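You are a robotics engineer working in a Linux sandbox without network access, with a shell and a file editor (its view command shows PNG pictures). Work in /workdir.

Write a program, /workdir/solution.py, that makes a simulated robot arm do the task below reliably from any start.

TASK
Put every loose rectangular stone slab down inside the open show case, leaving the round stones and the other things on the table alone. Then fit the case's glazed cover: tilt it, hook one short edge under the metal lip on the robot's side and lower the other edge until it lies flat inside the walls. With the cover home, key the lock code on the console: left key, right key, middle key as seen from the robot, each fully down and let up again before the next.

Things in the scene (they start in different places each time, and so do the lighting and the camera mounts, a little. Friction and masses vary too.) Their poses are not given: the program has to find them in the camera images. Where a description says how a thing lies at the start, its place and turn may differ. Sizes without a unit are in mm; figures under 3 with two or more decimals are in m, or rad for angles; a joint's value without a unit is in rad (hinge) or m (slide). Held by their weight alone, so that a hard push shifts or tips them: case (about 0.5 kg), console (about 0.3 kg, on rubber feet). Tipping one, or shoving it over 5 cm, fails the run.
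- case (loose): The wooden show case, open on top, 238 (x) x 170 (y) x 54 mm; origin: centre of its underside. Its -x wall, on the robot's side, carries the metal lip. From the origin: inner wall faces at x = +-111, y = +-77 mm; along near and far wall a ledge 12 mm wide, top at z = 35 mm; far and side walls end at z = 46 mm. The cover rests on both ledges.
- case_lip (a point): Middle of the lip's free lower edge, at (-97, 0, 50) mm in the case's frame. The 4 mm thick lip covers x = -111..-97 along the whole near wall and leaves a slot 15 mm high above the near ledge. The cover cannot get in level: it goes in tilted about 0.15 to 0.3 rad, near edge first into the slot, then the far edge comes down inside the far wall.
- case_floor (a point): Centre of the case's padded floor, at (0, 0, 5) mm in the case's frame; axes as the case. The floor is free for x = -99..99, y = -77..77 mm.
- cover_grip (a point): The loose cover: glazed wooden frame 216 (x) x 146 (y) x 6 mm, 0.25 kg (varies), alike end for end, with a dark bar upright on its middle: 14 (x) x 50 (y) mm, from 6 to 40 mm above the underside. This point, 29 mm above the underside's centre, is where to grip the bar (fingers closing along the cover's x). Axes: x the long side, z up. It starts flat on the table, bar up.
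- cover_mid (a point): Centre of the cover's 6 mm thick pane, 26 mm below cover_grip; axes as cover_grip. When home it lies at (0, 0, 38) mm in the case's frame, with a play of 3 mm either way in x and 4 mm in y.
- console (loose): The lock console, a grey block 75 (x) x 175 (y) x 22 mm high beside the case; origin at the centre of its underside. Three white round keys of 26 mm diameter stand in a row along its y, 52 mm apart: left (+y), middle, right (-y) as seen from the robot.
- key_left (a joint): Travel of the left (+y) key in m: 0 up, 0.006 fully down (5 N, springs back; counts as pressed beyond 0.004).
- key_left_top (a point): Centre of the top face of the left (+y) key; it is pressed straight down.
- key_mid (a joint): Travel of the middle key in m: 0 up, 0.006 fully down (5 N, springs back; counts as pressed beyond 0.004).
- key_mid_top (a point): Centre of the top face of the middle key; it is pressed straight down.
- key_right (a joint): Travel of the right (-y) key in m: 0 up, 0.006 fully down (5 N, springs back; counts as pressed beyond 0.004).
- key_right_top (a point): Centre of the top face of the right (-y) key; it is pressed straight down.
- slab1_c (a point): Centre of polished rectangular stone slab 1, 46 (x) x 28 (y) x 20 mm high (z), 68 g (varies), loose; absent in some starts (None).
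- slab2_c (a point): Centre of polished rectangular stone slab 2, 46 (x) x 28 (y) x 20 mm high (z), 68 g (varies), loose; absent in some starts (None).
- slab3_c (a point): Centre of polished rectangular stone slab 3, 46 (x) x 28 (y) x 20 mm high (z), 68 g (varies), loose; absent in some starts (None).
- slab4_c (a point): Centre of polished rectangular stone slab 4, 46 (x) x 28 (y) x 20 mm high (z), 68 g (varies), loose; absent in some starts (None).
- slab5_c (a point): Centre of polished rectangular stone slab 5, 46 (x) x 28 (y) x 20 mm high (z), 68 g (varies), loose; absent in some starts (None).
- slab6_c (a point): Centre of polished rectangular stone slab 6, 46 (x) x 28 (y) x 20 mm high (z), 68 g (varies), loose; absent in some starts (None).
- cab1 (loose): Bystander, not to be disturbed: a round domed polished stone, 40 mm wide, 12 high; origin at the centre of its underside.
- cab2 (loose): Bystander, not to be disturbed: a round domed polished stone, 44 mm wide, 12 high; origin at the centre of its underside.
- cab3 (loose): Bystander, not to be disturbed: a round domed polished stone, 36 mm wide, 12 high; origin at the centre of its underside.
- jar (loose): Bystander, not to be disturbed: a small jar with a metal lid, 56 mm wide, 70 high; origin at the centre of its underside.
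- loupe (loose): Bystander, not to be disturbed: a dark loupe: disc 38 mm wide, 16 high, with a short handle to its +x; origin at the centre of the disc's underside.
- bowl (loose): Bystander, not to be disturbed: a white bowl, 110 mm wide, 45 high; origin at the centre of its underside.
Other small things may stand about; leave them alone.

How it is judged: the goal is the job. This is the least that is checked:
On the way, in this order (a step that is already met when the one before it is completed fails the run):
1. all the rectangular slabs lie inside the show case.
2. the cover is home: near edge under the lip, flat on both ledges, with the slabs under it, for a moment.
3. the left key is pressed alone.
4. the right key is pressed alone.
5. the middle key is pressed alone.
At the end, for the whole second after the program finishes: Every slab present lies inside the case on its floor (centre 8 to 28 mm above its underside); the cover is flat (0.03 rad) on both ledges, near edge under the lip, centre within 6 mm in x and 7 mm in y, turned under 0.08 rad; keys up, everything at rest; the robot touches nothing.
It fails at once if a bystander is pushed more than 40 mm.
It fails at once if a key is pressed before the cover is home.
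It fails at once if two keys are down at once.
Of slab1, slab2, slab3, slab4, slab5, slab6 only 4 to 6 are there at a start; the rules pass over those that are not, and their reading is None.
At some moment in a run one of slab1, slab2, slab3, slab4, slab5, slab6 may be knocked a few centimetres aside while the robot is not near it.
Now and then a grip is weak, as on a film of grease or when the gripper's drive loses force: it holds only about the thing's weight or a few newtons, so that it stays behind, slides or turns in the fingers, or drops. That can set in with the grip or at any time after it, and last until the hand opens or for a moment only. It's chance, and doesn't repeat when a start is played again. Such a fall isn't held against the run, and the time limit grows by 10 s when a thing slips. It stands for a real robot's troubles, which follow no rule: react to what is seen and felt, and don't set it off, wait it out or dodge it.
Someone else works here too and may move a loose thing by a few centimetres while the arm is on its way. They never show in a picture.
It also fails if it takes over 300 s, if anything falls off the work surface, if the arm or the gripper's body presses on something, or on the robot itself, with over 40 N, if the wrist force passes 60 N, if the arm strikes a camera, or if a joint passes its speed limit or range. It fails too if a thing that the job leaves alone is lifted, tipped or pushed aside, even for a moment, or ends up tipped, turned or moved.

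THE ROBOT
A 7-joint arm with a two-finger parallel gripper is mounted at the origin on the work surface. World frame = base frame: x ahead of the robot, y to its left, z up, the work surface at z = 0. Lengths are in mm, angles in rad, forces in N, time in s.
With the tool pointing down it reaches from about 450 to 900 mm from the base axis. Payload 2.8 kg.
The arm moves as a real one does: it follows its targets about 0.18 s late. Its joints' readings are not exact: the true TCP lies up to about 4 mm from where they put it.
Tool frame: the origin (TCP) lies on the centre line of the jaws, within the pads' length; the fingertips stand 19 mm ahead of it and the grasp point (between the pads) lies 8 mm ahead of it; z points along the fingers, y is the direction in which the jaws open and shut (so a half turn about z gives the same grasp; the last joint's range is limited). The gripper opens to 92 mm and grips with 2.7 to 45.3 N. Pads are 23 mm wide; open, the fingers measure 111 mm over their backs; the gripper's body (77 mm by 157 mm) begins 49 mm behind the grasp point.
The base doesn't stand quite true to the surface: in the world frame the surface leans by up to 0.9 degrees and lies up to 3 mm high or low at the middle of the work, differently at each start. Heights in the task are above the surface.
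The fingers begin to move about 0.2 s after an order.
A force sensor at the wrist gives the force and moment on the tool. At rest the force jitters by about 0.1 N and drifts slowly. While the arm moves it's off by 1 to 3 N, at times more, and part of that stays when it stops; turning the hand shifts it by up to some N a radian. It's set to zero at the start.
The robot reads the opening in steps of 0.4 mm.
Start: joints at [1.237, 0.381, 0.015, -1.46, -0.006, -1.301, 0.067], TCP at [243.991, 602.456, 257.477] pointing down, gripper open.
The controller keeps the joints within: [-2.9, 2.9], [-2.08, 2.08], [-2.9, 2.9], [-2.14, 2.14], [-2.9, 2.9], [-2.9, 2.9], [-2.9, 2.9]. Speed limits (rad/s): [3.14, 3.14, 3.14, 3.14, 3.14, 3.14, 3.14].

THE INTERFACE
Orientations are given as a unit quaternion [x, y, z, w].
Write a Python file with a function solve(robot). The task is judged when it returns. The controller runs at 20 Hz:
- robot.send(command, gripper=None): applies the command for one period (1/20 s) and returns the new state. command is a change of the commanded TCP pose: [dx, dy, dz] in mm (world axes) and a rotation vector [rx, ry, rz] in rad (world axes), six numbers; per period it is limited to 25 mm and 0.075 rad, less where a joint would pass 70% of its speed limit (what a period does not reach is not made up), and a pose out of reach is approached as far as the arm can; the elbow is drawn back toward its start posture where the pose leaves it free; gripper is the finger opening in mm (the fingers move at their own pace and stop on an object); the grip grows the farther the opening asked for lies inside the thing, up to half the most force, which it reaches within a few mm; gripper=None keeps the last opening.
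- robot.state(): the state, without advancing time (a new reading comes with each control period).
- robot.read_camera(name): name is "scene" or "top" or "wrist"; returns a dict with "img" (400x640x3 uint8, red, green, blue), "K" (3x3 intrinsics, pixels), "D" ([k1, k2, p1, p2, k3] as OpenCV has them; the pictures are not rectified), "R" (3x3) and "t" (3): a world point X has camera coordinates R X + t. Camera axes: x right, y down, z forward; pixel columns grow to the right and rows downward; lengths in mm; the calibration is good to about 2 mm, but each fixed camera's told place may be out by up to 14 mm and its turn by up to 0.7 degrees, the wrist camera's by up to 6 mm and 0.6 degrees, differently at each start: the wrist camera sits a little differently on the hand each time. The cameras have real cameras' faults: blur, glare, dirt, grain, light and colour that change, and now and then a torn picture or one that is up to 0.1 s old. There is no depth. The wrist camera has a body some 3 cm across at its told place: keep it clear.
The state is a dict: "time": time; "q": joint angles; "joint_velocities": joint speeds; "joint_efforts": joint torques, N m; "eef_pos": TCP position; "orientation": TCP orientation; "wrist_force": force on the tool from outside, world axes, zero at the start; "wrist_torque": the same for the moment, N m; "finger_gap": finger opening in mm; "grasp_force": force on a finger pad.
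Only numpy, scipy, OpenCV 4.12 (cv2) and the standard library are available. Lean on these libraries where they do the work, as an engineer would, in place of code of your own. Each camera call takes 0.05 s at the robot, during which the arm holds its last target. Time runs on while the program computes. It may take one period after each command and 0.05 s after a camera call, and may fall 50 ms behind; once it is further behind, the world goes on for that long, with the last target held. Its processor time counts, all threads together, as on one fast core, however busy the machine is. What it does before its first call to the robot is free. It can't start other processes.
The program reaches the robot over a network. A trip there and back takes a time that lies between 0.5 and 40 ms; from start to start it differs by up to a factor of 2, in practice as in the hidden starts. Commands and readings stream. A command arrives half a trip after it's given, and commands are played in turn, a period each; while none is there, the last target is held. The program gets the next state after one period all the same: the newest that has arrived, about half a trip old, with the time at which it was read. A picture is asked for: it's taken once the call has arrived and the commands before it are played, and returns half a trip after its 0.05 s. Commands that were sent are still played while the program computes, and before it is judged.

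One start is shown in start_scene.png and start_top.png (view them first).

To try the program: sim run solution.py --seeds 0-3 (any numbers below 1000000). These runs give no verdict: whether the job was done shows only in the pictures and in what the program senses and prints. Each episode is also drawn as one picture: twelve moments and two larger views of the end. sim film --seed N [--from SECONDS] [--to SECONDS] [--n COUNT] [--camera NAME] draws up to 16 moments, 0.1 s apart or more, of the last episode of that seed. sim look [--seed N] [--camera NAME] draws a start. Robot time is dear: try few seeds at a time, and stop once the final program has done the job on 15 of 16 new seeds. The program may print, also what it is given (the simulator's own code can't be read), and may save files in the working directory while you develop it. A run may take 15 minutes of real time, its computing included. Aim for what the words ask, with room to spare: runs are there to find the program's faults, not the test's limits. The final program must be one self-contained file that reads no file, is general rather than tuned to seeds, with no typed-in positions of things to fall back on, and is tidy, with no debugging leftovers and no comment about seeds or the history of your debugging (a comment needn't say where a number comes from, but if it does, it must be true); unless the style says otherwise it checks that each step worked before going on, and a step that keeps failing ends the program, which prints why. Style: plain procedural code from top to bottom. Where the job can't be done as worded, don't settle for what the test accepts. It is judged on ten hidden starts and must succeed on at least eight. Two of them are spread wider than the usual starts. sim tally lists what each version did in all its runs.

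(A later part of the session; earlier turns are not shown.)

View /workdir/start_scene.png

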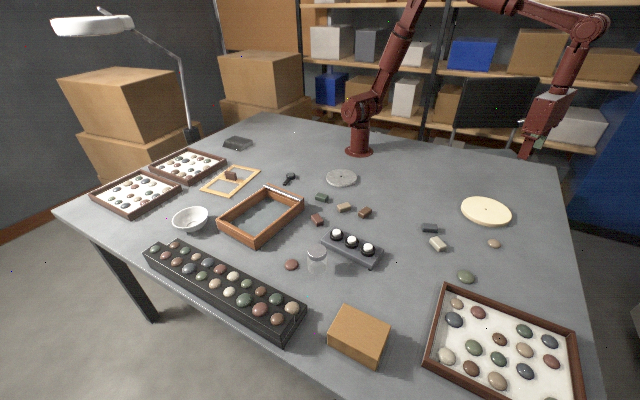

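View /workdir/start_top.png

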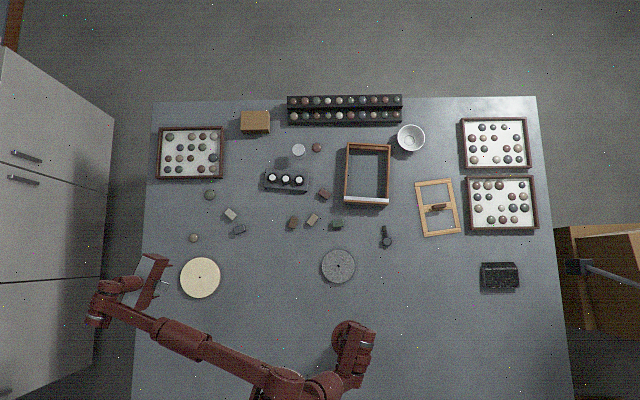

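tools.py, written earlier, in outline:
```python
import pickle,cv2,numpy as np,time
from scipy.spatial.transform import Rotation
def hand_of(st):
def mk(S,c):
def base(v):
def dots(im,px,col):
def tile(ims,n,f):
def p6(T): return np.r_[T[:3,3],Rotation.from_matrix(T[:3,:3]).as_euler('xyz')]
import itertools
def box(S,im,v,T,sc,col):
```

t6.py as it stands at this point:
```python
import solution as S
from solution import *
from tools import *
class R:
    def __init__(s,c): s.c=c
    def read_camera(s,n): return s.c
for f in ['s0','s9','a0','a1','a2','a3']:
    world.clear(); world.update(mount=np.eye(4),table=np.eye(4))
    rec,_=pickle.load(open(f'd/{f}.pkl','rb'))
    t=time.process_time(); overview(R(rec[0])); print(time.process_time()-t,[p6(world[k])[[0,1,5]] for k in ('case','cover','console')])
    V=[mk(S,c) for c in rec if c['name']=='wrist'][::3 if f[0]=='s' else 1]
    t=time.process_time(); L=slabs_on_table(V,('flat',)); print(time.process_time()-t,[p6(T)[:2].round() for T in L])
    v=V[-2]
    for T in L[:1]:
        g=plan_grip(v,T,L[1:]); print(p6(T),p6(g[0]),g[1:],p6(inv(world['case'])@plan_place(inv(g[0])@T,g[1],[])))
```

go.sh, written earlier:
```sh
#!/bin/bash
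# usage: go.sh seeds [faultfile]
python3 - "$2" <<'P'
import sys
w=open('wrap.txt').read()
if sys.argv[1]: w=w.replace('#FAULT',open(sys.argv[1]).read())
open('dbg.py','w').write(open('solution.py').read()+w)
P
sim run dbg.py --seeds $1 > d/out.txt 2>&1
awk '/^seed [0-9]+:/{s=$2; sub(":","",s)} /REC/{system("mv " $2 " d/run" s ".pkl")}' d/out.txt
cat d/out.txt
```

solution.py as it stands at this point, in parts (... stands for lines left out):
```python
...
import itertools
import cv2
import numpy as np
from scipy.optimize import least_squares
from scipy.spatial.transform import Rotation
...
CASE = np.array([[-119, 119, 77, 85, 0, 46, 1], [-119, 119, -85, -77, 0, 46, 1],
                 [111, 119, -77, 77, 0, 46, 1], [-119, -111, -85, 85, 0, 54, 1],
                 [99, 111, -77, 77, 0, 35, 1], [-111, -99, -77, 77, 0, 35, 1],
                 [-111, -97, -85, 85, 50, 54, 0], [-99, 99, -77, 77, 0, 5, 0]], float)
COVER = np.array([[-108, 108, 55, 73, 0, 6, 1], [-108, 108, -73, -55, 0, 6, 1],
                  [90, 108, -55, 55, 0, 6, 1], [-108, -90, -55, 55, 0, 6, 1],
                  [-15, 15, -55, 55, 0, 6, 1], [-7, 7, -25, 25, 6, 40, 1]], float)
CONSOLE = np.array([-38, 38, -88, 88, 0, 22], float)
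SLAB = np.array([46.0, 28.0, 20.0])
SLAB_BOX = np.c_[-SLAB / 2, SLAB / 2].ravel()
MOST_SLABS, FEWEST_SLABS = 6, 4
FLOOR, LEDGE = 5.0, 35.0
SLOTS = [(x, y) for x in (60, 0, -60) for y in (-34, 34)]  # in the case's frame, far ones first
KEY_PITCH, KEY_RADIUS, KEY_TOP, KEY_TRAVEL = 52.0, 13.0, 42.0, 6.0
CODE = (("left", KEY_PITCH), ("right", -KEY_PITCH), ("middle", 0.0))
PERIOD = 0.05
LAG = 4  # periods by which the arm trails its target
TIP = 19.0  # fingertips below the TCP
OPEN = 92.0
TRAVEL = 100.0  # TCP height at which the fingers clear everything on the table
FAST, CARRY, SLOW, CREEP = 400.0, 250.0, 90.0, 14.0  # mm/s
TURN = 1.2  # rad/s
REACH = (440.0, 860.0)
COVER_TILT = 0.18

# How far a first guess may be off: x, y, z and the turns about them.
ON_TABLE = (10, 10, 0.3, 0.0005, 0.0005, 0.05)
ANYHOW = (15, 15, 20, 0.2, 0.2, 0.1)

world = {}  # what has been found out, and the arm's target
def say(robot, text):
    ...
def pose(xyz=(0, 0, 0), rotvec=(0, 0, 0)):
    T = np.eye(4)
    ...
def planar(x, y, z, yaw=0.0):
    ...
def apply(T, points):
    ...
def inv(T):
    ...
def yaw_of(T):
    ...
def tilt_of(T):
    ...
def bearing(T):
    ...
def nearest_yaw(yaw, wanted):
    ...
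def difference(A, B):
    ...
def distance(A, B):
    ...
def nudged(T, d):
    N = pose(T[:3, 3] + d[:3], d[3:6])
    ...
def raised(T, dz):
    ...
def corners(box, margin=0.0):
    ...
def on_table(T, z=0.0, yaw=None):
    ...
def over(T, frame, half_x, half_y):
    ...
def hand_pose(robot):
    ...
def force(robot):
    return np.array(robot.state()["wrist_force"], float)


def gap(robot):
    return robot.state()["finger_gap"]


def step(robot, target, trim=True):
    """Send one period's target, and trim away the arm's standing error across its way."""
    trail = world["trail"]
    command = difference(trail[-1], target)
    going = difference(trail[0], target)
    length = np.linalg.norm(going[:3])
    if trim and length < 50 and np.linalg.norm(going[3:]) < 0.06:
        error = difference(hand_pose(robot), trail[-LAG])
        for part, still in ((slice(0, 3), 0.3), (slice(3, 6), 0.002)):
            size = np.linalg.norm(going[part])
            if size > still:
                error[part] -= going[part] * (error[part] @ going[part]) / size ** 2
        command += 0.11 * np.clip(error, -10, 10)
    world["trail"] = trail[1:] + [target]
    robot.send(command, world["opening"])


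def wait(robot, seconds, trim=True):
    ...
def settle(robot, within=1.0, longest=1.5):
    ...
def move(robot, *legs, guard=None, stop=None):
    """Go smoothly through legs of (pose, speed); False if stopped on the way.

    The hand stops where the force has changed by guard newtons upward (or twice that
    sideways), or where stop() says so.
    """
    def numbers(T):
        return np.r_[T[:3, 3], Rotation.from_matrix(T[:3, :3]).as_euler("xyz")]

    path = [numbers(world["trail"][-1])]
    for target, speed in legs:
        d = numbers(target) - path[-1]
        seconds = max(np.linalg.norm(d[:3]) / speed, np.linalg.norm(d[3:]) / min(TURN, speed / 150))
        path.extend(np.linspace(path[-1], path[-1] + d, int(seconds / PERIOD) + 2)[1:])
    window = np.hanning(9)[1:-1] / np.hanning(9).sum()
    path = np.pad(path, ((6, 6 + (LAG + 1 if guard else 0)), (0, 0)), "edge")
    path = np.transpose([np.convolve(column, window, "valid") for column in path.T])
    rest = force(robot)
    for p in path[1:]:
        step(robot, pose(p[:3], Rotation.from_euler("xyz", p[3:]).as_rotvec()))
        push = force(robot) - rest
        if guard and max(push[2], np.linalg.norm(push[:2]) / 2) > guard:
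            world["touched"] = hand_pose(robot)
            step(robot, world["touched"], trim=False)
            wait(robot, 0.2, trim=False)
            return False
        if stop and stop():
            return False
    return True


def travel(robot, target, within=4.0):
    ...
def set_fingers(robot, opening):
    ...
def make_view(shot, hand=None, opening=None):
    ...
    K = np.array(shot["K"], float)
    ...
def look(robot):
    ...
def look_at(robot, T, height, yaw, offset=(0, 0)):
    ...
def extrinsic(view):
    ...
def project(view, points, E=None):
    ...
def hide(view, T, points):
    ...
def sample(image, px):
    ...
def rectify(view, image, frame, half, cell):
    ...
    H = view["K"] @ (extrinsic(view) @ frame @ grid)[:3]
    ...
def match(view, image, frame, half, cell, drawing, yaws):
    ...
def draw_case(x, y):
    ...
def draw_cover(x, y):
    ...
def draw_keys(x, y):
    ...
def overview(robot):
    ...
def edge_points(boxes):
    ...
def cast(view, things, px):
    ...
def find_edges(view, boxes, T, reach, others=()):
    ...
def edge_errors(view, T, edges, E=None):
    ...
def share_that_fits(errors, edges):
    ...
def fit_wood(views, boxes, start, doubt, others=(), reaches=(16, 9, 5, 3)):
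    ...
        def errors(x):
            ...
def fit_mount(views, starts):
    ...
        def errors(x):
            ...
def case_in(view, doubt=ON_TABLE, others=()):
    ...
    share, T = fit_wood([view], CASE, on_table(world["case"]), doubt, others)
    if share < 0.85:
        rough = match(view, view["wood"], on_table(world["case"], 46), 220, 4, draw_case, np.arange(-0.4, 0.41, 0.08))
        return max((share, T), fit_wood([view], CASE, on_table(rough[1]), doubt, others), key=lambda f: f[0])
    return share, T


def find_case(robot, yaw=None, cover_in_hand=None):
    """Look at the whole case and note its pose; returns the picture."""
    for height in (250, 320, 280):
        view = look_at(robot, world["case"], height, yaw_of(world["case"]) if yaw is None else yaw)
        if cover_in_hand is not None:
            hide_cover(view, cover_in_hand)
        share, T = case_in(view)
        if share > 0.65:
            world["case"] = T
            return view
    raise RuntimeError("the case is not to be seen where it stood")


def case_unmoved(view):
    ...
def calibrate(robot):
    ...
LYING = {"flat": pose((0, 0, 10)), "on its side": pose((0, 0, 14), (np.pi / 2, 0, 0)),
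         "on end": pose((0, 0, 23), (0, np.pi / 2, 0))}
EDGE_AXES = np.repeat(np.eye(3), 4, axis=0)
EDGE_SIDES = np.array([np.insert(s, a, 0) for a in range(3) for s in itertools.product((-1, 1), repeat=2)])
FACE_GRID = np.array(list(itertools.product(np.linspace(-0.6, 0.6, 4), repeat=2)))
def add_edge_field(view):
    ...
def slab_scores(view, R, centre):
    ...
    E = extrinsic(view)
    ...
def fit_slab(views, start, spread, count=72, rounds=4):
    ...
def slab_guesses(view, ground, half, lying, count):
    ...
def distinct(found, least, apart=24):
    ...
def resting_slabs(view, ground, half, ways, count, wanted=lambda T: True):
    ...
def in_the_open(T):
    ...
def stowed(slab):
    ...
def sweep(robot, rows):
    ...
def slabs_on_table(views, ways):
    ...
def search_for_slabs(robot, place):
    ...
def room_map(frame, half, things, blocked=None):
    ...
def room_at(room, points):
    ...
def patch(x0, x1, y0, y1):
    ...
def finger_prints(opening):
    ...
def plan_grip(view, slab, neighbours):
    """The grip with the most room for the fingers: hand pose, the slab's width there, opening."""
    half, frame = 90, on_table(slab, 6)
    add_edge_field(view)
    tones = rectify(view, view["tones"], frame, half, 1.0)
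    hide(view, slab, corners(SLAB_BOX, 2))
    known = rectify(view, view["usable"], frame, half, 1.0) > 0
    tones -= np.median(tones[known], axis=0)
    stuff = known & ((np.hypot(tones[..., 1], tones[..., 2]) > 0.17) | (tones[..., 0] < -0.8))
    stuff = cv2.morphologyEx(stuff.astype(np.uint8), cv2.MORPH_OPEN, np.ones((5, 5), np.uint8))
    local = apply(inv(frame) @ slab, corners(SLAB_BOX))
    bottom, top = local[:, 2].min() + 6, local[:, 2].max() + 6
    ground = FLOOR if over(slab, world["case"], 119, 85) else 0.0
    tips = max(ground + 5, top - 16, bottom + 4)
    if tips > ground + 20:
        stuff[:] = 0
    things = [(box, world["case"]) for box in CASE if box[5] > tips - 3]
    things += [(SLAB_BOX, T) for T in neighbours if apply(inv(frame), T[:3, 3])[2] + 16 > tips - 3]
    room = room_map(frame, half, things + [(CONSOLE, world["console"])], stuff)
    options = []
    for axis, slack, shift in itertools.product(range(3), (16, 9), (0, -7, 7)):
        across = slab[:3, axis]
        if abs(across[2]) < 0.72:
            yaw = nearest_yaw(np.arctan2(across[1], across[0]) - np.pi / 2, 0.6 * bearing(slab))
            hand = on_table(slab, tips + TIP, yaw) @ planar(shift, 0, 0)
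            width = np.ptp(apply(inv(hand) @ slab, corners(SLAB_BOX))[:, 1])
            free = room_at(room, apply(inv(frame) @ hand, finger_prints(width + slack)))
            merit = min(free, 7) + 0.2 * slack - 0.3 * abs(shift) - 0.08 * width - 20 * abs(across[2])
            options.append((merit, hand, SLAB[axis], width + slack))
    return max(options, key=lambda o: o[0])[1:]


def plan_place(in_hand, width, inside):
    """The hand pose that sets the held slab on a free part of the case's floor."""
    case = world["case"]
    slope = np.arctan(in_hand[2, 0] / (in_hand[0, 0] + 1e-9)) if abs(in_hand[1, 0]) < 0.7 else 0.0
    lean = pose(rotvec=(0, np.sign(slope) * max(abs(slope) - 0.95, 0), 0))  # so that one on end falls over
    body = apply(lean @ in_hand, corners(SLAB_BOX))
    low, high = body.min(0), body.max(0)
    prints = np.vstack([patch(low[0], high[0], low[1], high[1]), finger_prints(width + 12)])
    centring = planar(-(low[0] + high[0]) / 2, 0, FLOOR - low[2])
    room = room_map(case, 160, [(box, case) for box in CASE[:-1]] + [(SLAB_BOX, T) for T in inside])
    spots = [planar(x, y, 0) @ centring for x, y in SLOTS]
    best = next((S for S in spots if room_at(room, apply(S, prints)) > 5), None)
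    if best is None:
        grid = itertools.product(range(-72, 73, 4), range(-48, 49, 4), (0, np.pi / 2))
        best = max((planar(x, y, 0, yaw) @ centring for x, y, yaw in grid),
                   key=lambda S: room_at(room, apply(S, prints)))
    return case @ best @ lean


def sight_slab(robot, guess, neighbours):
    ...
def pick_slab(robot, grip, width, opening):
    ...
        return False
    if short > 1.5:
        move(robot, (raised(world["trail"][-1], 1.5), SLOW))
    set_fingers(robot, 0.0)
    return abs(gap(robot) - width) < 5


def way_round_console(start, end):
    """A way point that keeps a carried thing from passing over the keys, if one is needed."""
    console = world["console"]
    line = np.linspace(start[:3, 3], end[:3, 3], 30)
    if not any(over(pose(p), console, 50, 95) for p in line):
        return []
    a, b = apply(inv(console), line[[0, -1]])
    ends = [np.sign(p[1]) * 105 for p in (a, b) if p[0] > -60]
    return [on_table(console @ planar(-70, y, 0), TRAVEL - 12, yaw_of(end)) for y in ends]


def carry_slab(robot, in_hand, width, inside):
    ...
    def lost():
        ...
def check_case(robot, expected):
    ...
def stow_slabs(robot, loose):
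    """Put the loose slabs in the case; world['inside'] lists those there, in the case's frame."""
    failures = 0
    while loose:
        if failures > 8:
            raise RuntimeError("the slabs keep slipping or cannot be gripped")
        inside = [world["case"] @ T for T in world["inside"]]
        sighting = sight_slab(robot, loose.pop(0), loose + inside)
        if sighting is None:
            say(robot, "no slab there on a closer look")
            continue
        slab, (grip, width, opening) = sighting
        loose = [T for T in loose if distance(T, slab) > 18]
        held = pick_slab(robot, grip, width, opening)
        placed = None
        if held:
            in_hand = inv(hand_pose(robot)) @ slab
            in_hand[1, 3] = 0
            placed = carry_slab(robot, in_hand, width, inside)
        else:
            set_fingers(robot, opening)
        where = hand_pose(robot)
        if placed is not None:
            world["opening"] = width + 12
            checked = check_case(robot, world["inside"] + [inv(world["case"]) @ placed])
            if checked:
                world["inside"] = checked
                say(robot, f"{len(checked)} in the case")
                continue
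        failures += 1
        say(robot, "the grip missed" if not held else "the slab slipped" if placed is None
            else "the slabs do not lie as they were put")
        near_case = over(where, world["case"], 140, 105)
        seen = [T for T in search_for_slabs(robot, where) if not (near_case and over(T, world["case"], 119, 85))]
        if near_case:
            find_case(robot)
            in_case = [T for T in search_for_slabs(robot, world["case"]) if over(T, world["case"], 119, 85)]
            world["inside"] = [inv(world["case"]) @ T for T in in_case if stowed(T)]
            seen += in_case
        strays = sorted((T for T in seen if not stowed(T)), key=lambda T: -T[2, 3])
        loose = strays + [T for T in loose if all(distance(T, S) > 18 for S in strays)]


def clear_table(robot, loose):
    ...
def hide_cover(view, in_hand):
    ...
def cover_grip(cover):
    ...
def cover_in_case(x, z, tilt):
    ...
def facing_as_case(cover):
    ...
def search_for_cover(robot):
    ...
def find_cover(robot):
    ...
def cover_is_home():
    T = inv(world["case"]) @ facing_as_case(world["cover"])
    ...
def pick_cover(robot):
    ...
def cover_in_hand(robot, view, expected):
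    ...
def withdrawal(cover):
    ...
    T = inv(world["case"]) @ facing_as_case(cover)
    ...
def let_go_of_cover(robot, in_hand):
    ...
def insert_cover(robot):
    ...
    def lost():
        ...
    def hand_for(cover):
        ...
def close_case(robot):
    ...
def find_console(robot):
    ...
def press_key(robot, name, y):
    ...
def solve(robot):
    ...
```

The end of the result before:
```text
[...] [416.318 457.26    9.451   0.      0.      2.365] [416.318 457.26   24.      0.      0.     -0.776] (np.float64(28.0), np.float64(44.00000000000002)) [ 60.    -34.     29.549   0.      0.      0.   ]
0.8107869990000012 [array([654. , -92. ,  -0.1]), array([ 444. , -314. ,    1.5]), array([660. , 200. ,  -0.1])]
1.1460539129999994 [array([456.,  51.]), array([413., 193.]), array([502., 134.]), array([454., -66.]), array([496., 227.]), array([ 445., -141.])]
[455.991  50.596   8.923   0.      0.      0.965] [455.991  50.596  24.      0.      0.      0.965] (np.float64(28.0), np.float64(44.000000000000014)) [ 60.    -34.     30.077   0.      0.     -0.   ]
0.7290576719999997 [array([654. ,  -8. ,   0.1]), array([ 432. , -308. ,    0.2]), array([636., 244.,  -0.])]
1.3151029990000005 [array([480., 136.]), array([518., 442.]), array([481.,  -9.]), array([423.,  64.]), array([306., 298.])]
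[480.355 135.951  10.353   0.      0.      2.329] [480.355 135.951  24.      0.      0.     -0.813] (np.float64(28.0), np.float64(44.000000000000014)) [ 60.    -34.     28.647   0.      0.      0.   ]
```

```bash
cd /workdir; cat > kin.py <<'E'
from tools import *
from scipy.optimize import least_squares
L=[]
for f in ['s0','a0']: L+=pickle.load(open(f'd/{f}.pkl','rb'))[1][::6]
Q=np.array([s['q'] for s in L]);P=np.array([s['eef_pos'] for s in L]);R=Rotation.from_quat([s['orientation'] for s in L])
best=None
for sg in itertools.product((1,-1),repeat=6):
    ax=[(0,0,1)]+[np.array((0,1,0) if i%2==0 else (0,0,1))*sg[i] for i in range(6)]
    r=Rotation.identity(len(Q)); Rs=[]
    for i in range(7): r=r*Rotation.from_rotvec(Q[:,i:i+1]*np.array(ax[i])); Rs.append(r)
    d=r.inv()*R; e=(d*d[0].inv()).magnitude().mean()
    if best is None or e<best[0]: best=(e,sg,Rs,ax)
print(best[:2]); Rs=best[2]
A=np.concatenate([np.tile([[0],[0],[1]],(len(Q),1,1)),Rs[1].as_matrix()[:,:,2:],Rs[2].as_matrix()[:,:,:1],Rs[3].as_matrix()[:,:,2:],Rs[3].as_matrix()[:,:,:1],Rs[5].as_matrix()[:,:,2:],Rs[5].as_matrix()[:,:,:1],Rs[0].as_matrix()[:,:,:2],Rs[2].as_matrix()[:,:,1:2],Rs[4].as_matrix()[:,:,1:2]],2).reshape(-1,11)
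x=np.linalg.lstsq(A,P.ravel(),rcond=None)[0]; print(x,np.abs(A@x-P.ravel()).max())
E
python3 kin.py
```

```text
(np.float64(4.01143401243545e-16), (1, 1, -1, 1, -1, 1))
[210.55 487.67   0.   483.84  -0.   276.37   0.    -0.    67.09 -67.88 -39.98] 1.0516032489249483e-12
```

```bash
cd /workdir; python3 - <<'E'
s=open('solution.py').read()
def rep(a,b):
    global s
    assert s.count(a)==1,a
    s=s.replace(a,b)
rep("REACH = (440.0, 860.0)\n","REACH = (430.0, 860.0)\nSHOULDER, WRIST, FOLDED = 211.0, 276.0, 482.0  # shoulder's height, wrist to TCP, least shoulder to wrist\n")
rep('''def step(robot, target, trim=True):''','''def within_reach(hand):
    """The hand pose, leaned outward about the pads if the elbow cannot fold far enough for it."""
    wrist = apply(hand, (0, 0, WRIST)) - (0, 0, SHOULDER)
    lacking = np.sqrt(max(FOLDED ** 2 - wrist[2] ** 2, 0)) - np.hypot(*wrist[:2])
    if lacking <= 0:
        return hand
    lean = min(1.05 * lacking / WRIST, 0.5) * np.array([-np.sin(bearing(hand)), np.cos(bearing(hand)), 0])
    return nudged(hand @ planar(0, 0, -10), np.r_[0, 0, 0, lean]) @ planar(0, 0, 10)


def step(robot, target, trim=True):''')
rep('''step(robot, pose(p[:3], Rotation.from_euler("xyz", p[3:]).as_rotvec()))''','''step(robot, within_reach(pose(p[:3], Rotation.from_euler("xyz", p[3:]).as_rotvec())))''')
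rep('''            hand = on_table(slab, tips + TIP, yaw) @ planar(shift, 0, 0)
''','''            hand = within_reach(on_table(slab, tips + TIP, yaw) @ planar(shift, 0, 0))
            hand = raised(hand, 15 * abs(hand[2, 1]))
''')
rep('''0.08 * width - 20 * abs(across[2])
            options.append((merit, hand, SLAB[axis], width + slack))''','''0.08 * width - 20 * abs(across[2] - hand[2, 1] * (across @ hand[:3, 1]))
            options.append((merit, hand, SLAB[axis], width + slack))''')
rep('''            merit = min(free, 7) + 0.2 * slack - 0.3 * abs(shift) - 0.08 * width - 20 * abs(across[2] - hand[2, 1] * (across @ hand[:3, 1]))
''','''            skew = np.linalg.norm(np.cross(across, hand[:3, 1]))
            merit = min(free, 7) + 0.2 * slack - 0.3 * abs(shift) - 0.08 * width - 15 * skew
''')
rep('''    slope = np.arctan(in_hand[2, 0] / (in_hand[0, 0] + 1e-9)) if abs(in_hand[1, 0]) < 0.7 else 0.0
    lean = pose(rotvec=(0, np.sign(slope) * max(abs(slope) - 0.95, 0), 0))  # so that one on end falls over
''','''    longest = in_hand[:3, 0 if abs(in_hand[1, 0]) < 0.7 else 1]
    slope = np.arctan(longest[2] / (longest[0] + 1e-9))
    most = 0.62 if abs(longest @ in_hand[:3, 0]) > 0.7 and abs(slope) > 1.0 else 0.25  # one on end must topple
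    lean = pose(rotvec=(0, np.clip(slope, -most, most), 0))
''')
rep('''def way_round_console(''','''def as_held(hand, slab):
    """The slab's pose in the hand once the pads have centred it and turned it square."""
    T = inv(hand) @ slab
    across = T[:3, abs(T[1, :3]).argmax()]
    T[1, 3] = 0
    return nudged(T, np.r_[0, 0, 0, np.cross(across, (0, np.sign(across[1]), 0))])


def way_round_console(''')
rep('''            in_hand = inv(hand_pose(robot)) @ slab
            in_hand[1, 3] = 0
            placed = carry_slab(robot, in_hand, width, inside)''','''            placed = carry_slab(robot, as_held(hand_pose(robot), slab), width, inside)''')
open('solution.py','w').write(s)
E
OMP_NUM_THREADS=1 python3 t6.py | tail -3; time ./go.sh 0-1
```

```text
1.623219578999997 [array([654. ,  -8. ,   0.1]), array([ 432. , -308. ,    0.2]), array([636., 244.,  -0.])]
2.8634833429999986 [array([480., 136.]), array([518., 442.]), array([481.,  -9.]), array([423.,  64.]), array([306., 298.])]
[480.355 135.951  10.353   0.      0.      2.329] [480.355 135.951  24.      0.      0.     -0.813] (np.float64(28.0), np.float64(44.000000000000014)) [ 60.    -34.     28.647   0.      0.      0.   ]
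seed 0: stopped at 274.70 s: the program stopped with an error, or used up its computing time (274.7 s, 8.41 s of it while the program computed)
  peaks (forces smoothed over 0.04 s; joint_speed as a share of its limit): {'wrist_N': 26.03, 'joint_speed': 0.54}; upsets: ['slab2 knocked at 52.8 s']
  printed:
    Traceback (most recent call last):
      File "/workdir/dbg.py", line 1198, in solve
        n='d/r_%d.pkl'%(int(_tm.time()*1000)%10**8); _pk.dump((_rec,_log,_calls),open(n,'wb')); print('REC',n,len(_rec),'pics, real',round(_tm.time()-t))
                                                     ~~~~~~~~^^^^^^^^^^^^^^^^^^^^^^^^^^^^^^^^^
    OSError: [Errno 27] File too large
      26.4 s  wrist camera calibrated, 4.4 mm from its told place
      30.8 s  7 things look like slabs
      42.0 s  1 in the case
      44.5 s  no slab there on a closer look
      55.8 s  2 in the case
      67.0 s  3 in the case
      78.3 s  4 in the case
      89.8 s  the slabs do not lie as they were put
     114.3 s  the slabs do not lie as they were put
     135.9 s  another sweep shows 1 more that may be slabs
     142.1 s  the grip missed
     162.7 s  the cover caught on something
     172.8 s  the cover caught on something
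     172.8 s  letting go of the cover to grip it afresh
     193.0 s  the cover caught on something
     203.9 s  the cover caught on something
     203.9 s  letting go of the cover to grip it afresh
     208.9 s  the cover's bar was not gripped
     228.4 s  the cover caught on something
     240.4 s  the cover caught on something
     240.4 s  letting go of the cover to grip it afresh
     259.7 s  the cover caught on something
     269.7 s  the cover caught on something
     269.7 s  letting go of the cover to grip it afresh
     273.8 s  giving up: the cover will not go home
seed 1: ran (103.28 s, 5.58 s of it while the program computed)
  peaks (forces smoothed over 0.04 s; joint_speed as a share of its limit): {'wrist_N': 20.37, 'joint_speed': 0.53}; upsets: ['slab3 knocked at 52.8 s']
  printed:
      26.4 s  wrist camera calibrated, 4.8 mm from its told place
      31.4 s  5 things look like slabs
      42.3 s  1 in the case
      53.3 s  the slabs do not lie as they were put
      74.9 s  the slabs do not lie as they were put
     101.0 s  giving up: a slab cannot be set down in the case
    REC d/r_18684350.pkl 45 pics, real 461
seed 0 drawn, picture: /workdir/pics/film_9_0.png
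seed 1 drawn, picture: /workdir/pics/film_9_1.png
2 run
sh: -c: line 1: syntax error near unexpected token `('
sh: -c: line 1: `mv _pk.dump((_rec,_log,_calls),open(n,'wb')); d/run0.pkl'

real	20m6.653s
user	0m0.247s
sys	0m0.100s
```

```bash
cd /workdir; wc -l solution.py; ls -la d/*.pkl; sed -i 's#/REC/#/^ *REC/#' go.sh
python3 - <<'E'
s=open('wrap.txt').read()
s=s.replace("d=dict(c); d.update(","d=dict(c); d.update(")
s=s.replace("    finally:\n","    finally:\n        for d in _rec: d['jpg']=cv2.imencode('.jpg',d.pop('img'),[cv2.IMWRITE_JPEG_QUALITY,97,cv2.IMWRITE_JPEG_SAMPLING_FACTOR,0x111111])[1]\n")
open('wrap.txt','w').write(s)
E
cat >> tools.py <<'E'
def load(n):
    rec,log,calls=pickle.load(open(f'd/run{n}.pkl','rb'))
    for c in rec:
        if 'jpg' in c: c['img']=cv2.imdecode(c['jpg'],1)
    return rec,log,calls
E
cat > show.py <<'E'
import sys, solution as S
from solution import *
from tools import *
n=sys.argv[1]; t0=float(sys.argv[2]); t1=float(sys.argv[3])
rec,log,calls=load(n); ims=[]
for i,c in enumerate(rec):
    t=c['state']['time']
    if not t0<=t<=t1 or c['name']!='wrist': continue
    v=mk(S,c); im=base(v); txt=[]
    F=[k[4] for k in calls if k[2]==i and k[0]=='fit_slab' and k[1] not in()]
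    kept=distinct(F,.25,15)
    for s,T in F:
        if any(T is K for K in kept): box(S,im,v,T,s,(0,0,255) if s>.45 else (255,0,0))
    for name,who,j,_,r in calls:
        if j!=i: continue
        if name=='fit_wood':
            e=find_edges(v,COVER if r[0] else CASE,r[1][1],4)
            if e[3]: dots(im,project(v,apply(r[1][1],e[0])),(0,0,255) if r[0] else (0,255,0))
            txt.append('%s %s %.2f %s'%(who,'cover' if r[0] else 'case',r[1][0],np.r_[p6(r[1][1])[:3].round(1),p6(r[1][1])[3:]]))
        if name=='match': txt.append('match %s %.2f %s'%(who,r[0],p6(r[1])[[0,1,5]]))
        if name=='fit_mount': txt.append('mount %.2f %s'%(r[0],p6(r[1])))
        if name=='plan_grip':
            dots(im,project(v,apply(r[0]@planar(0,0,-15),finger_prints(r[2]))),(0,255,255)); txt.append('grip %s %s'%(r[1:],p6(r[0])))
        if name=='cover_in_hand': txt.append('inhand %s'%(None if r is None else p6(r)))
    print(i,round(t,1),c['who'],*txt,np.round(sorted([s for s,_ in F])[::-1][:7],2),sep='\n     ' if len(txt)>1 else ' ')
    cv2.putText(im,'%d %.1f %s'%(i,t,c['who'][1]),(5,390),0,.6,(255,255,255),1,cv2.LINE_AA); ims.append(im)
tile(ims[:20],3 if len(ims)<=12 else 4,'d/m.png')
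E
python3 show.py 1 17 102
```

View /workdir/pics/film_9_0.png

```text
1161 solution.py
-rw-r--r-- 1 agent agent  9393339 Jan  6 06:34 d/a0.pkl
-rw-r--r-- 1 agent agent  9393339 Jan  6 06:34 d/a1.pkl
-rw-r--r-- 1 agent agent  9393339 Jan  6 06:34 d/a2.pkl
-rw-r--r-- 1 agent agent  9393339 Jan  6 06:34 d/a3.pkl
-rw-r--r-- 1 agent agent 40781568 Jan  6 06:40 d/cand.pkl
-rw-r--r-- 1 agent agent 67108864 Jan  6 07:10 d/r_19411688.pkl
-rw-r--r-- 1 agent agent 35964488 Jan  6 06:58 d/run1.pkl
-rw-r--r-- 1 agent agent 35666705 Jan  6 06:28 d/s0.pkl
-rw-r--r-- 1 agent agent 35666705 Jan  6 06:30 d/s9.pkl
12 17.4 ['look_at', 'calibrate'] case_in case 1.00 [667.3   -33.8     0.2    -0.006   0.012   0.137] []
13 19.4 ['look_at', 'calibrate'] case_in case 0.99 [668.4   -25.7     0.6     0.003   0.012   0.138] []
14
     21.4
     ['look_at', 'calibrate']
     case_in case 0.98 [676.4   -25.9     0.4     0.005   0.006   0.137]
     mount 0.99 [672.135 -30.193   0.452   0.      0.014   0.136]
     []
15
     28.3
     ['look_at', 'find_cover']
     match find_cover 0.71 [ 444.747 -329.914    0.19 ]
     find_cover cover 1.00 [ 443.5   -330.6      3.7      0.001    0.013    0.17 ]
     []
16
     30.7
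     ['look_at', 'find_console']
     match find_console 0.79 [651.598 223.077  -0.   ]
     match find_console 0.88 [652.598 225.077   0.04 ]
     [0.85 0.84 0.84 0.82 0.81 0.78 0.78]
17 33.2 ['look_at', 'sight_slab'] grip (np.float64(28.0), np.float64(44.00836003284615)) [486.133 -13.671  26.591  -0.011   0.009  -0.79 ] [0.9]
18 37.9 ['carry_slab', 'stow_slabs'] case_unmoved case 1.00 [671.7   -30.7    -0.5     0.      0.015   0.136] []
19 42.2 ['look_at', 'find_case'] case_in case 1.00 [672.2   -30.3    -0.3     0.      0.014   0.136] [0.94]
20 43.8 ['look_at', 'sight_slab'] grip (np.float64(28.0), np.float64(44.021567555226504)) [485.373 133.425  26.329  -0.011   0.009  -0.784] [0.94]
21 48.8 ['carry_slab', 'stow_slabs'] case_unmoved case 1.00 [672.1   -30.4    -0.2     0.      0.014   0.135] []
22 53.2 ['look_at', 'find_case'] case_in case 0.96 [672.2   -30.     -0.2     0.      0.014   0.138] [0.94 0.1 ]
23 54.2 ['look_at', 'search_for_slabs'] []
24 55.1 ['look_at', 'search_for_slabs'] [0.87 0.87 0.87 0.86 0.84 0.83 0.72]
25 57.4 ['look_at', 'find_case'] case_in case 0.96 [672.3   -30.1    -0.3     0.      0.014   0.138] []
26 58.5 ['look_at', 'search_for_slabs'] []
27 59.7 ['look_at', 'search_for_slabs'] [0.74 0.74 0.74 0.73 0.68 0.68 0.5 ]
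28 62.1 ['look_at', 'sight_slab'] grip (np.float64(28.0), np.float64(45.11921571937393)) [428.926  59.878  27.817  -0.055   0.147  -0.222] [0.8]
29 67.2 ['carry_slab', 'stow_slabs'] case_unmoved case 0.92 [671.5   -30.4    -0.4     0.      0.015   0.139] []
30
     69.6
     ['look_at', 'find_case']
     case_in case 0.76 [672.2   -30.     -0.2     0.      0.014   0.138]
     match case_in 0.52 [664.212 -31.425   0.139]
     case_in case 0.76 [672.2   -30.     -0.1     0.      0.014   0.138]
     []
31 71.4 ['carry_slab', 'stow_slabs'] []
32 74.8 ['look_at', 'find_case'] case_in case 0.96 [671.9   -30.1    -0.2     0.      0.014   0.137] [0.9  0.75]
33 75.8 ['look_at', 'search_for_slabs'] []
34 76.8 ['look_at', 'search_for_slabs'] [0.84 0.84 0.84 0.83 0.81 0.78 0.7 ]
35 78.7 ['look_at', 'find_case'] case_in case 0.97 [671.9   -30.2    -0.3     0.      0.014   0.137] []
36 79.7 ['look_at', 'search_for_slabs'] []
37 80.7 ['look_at', 'search_for_slabs'] [0.74 0.74 0.72 0.72 0.69 0.69 0.69]
38 83.8 ['look_at', 'sight_slab'] grip (np.float64(28.0), np.float64(46.229691559434144)) [315.798 299.719  29.982  -0.12    0.085  -0.255] [0.73]
39 90.5 ['carry_slab', 'stow_slabs'] case_unmoved case 0.91 [671.6   -30.3    -0.4     0.      0.015   0.137] []
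40
     92.7
     ['look_at', 'find_case']
     case_in case 0.75 [671.8   -30.     -0.2     0.      0.014   0.138]
     match case_in 0.54 [664.298 -31.351   0.137]
     case_in case 0.75 [671.9   -30.     -0.1     0.      0.014   0.138]
     []
41 94.7 ['carry_slab', 'stow_slabs'] []
42
     96.9
     ['look_at', 'find_case']
     case_in case 0.76 [672.1   -30.1    -0.2     0.      0.014   0.137]
     match case_in 0.54 [664.575 -31.057   0.138]
     case_in case 0.76 [672.1   -30.1    -0.1     0.      0.014   0.137]
     []
43 98.8 ['carry_slab', 'stow_slabs'] []
44
     101.0
     ['look_at', 'find_case']
     case_in case 0.76 [672.1   -30.1    -0.2     0.      0.014   0.137]
     match case_in 0.54 [664.839 -31.079   0.137]
     case_in case 0.76 [672.2   -30.1    -0.2     0.      0.014   0.137]
     []
```

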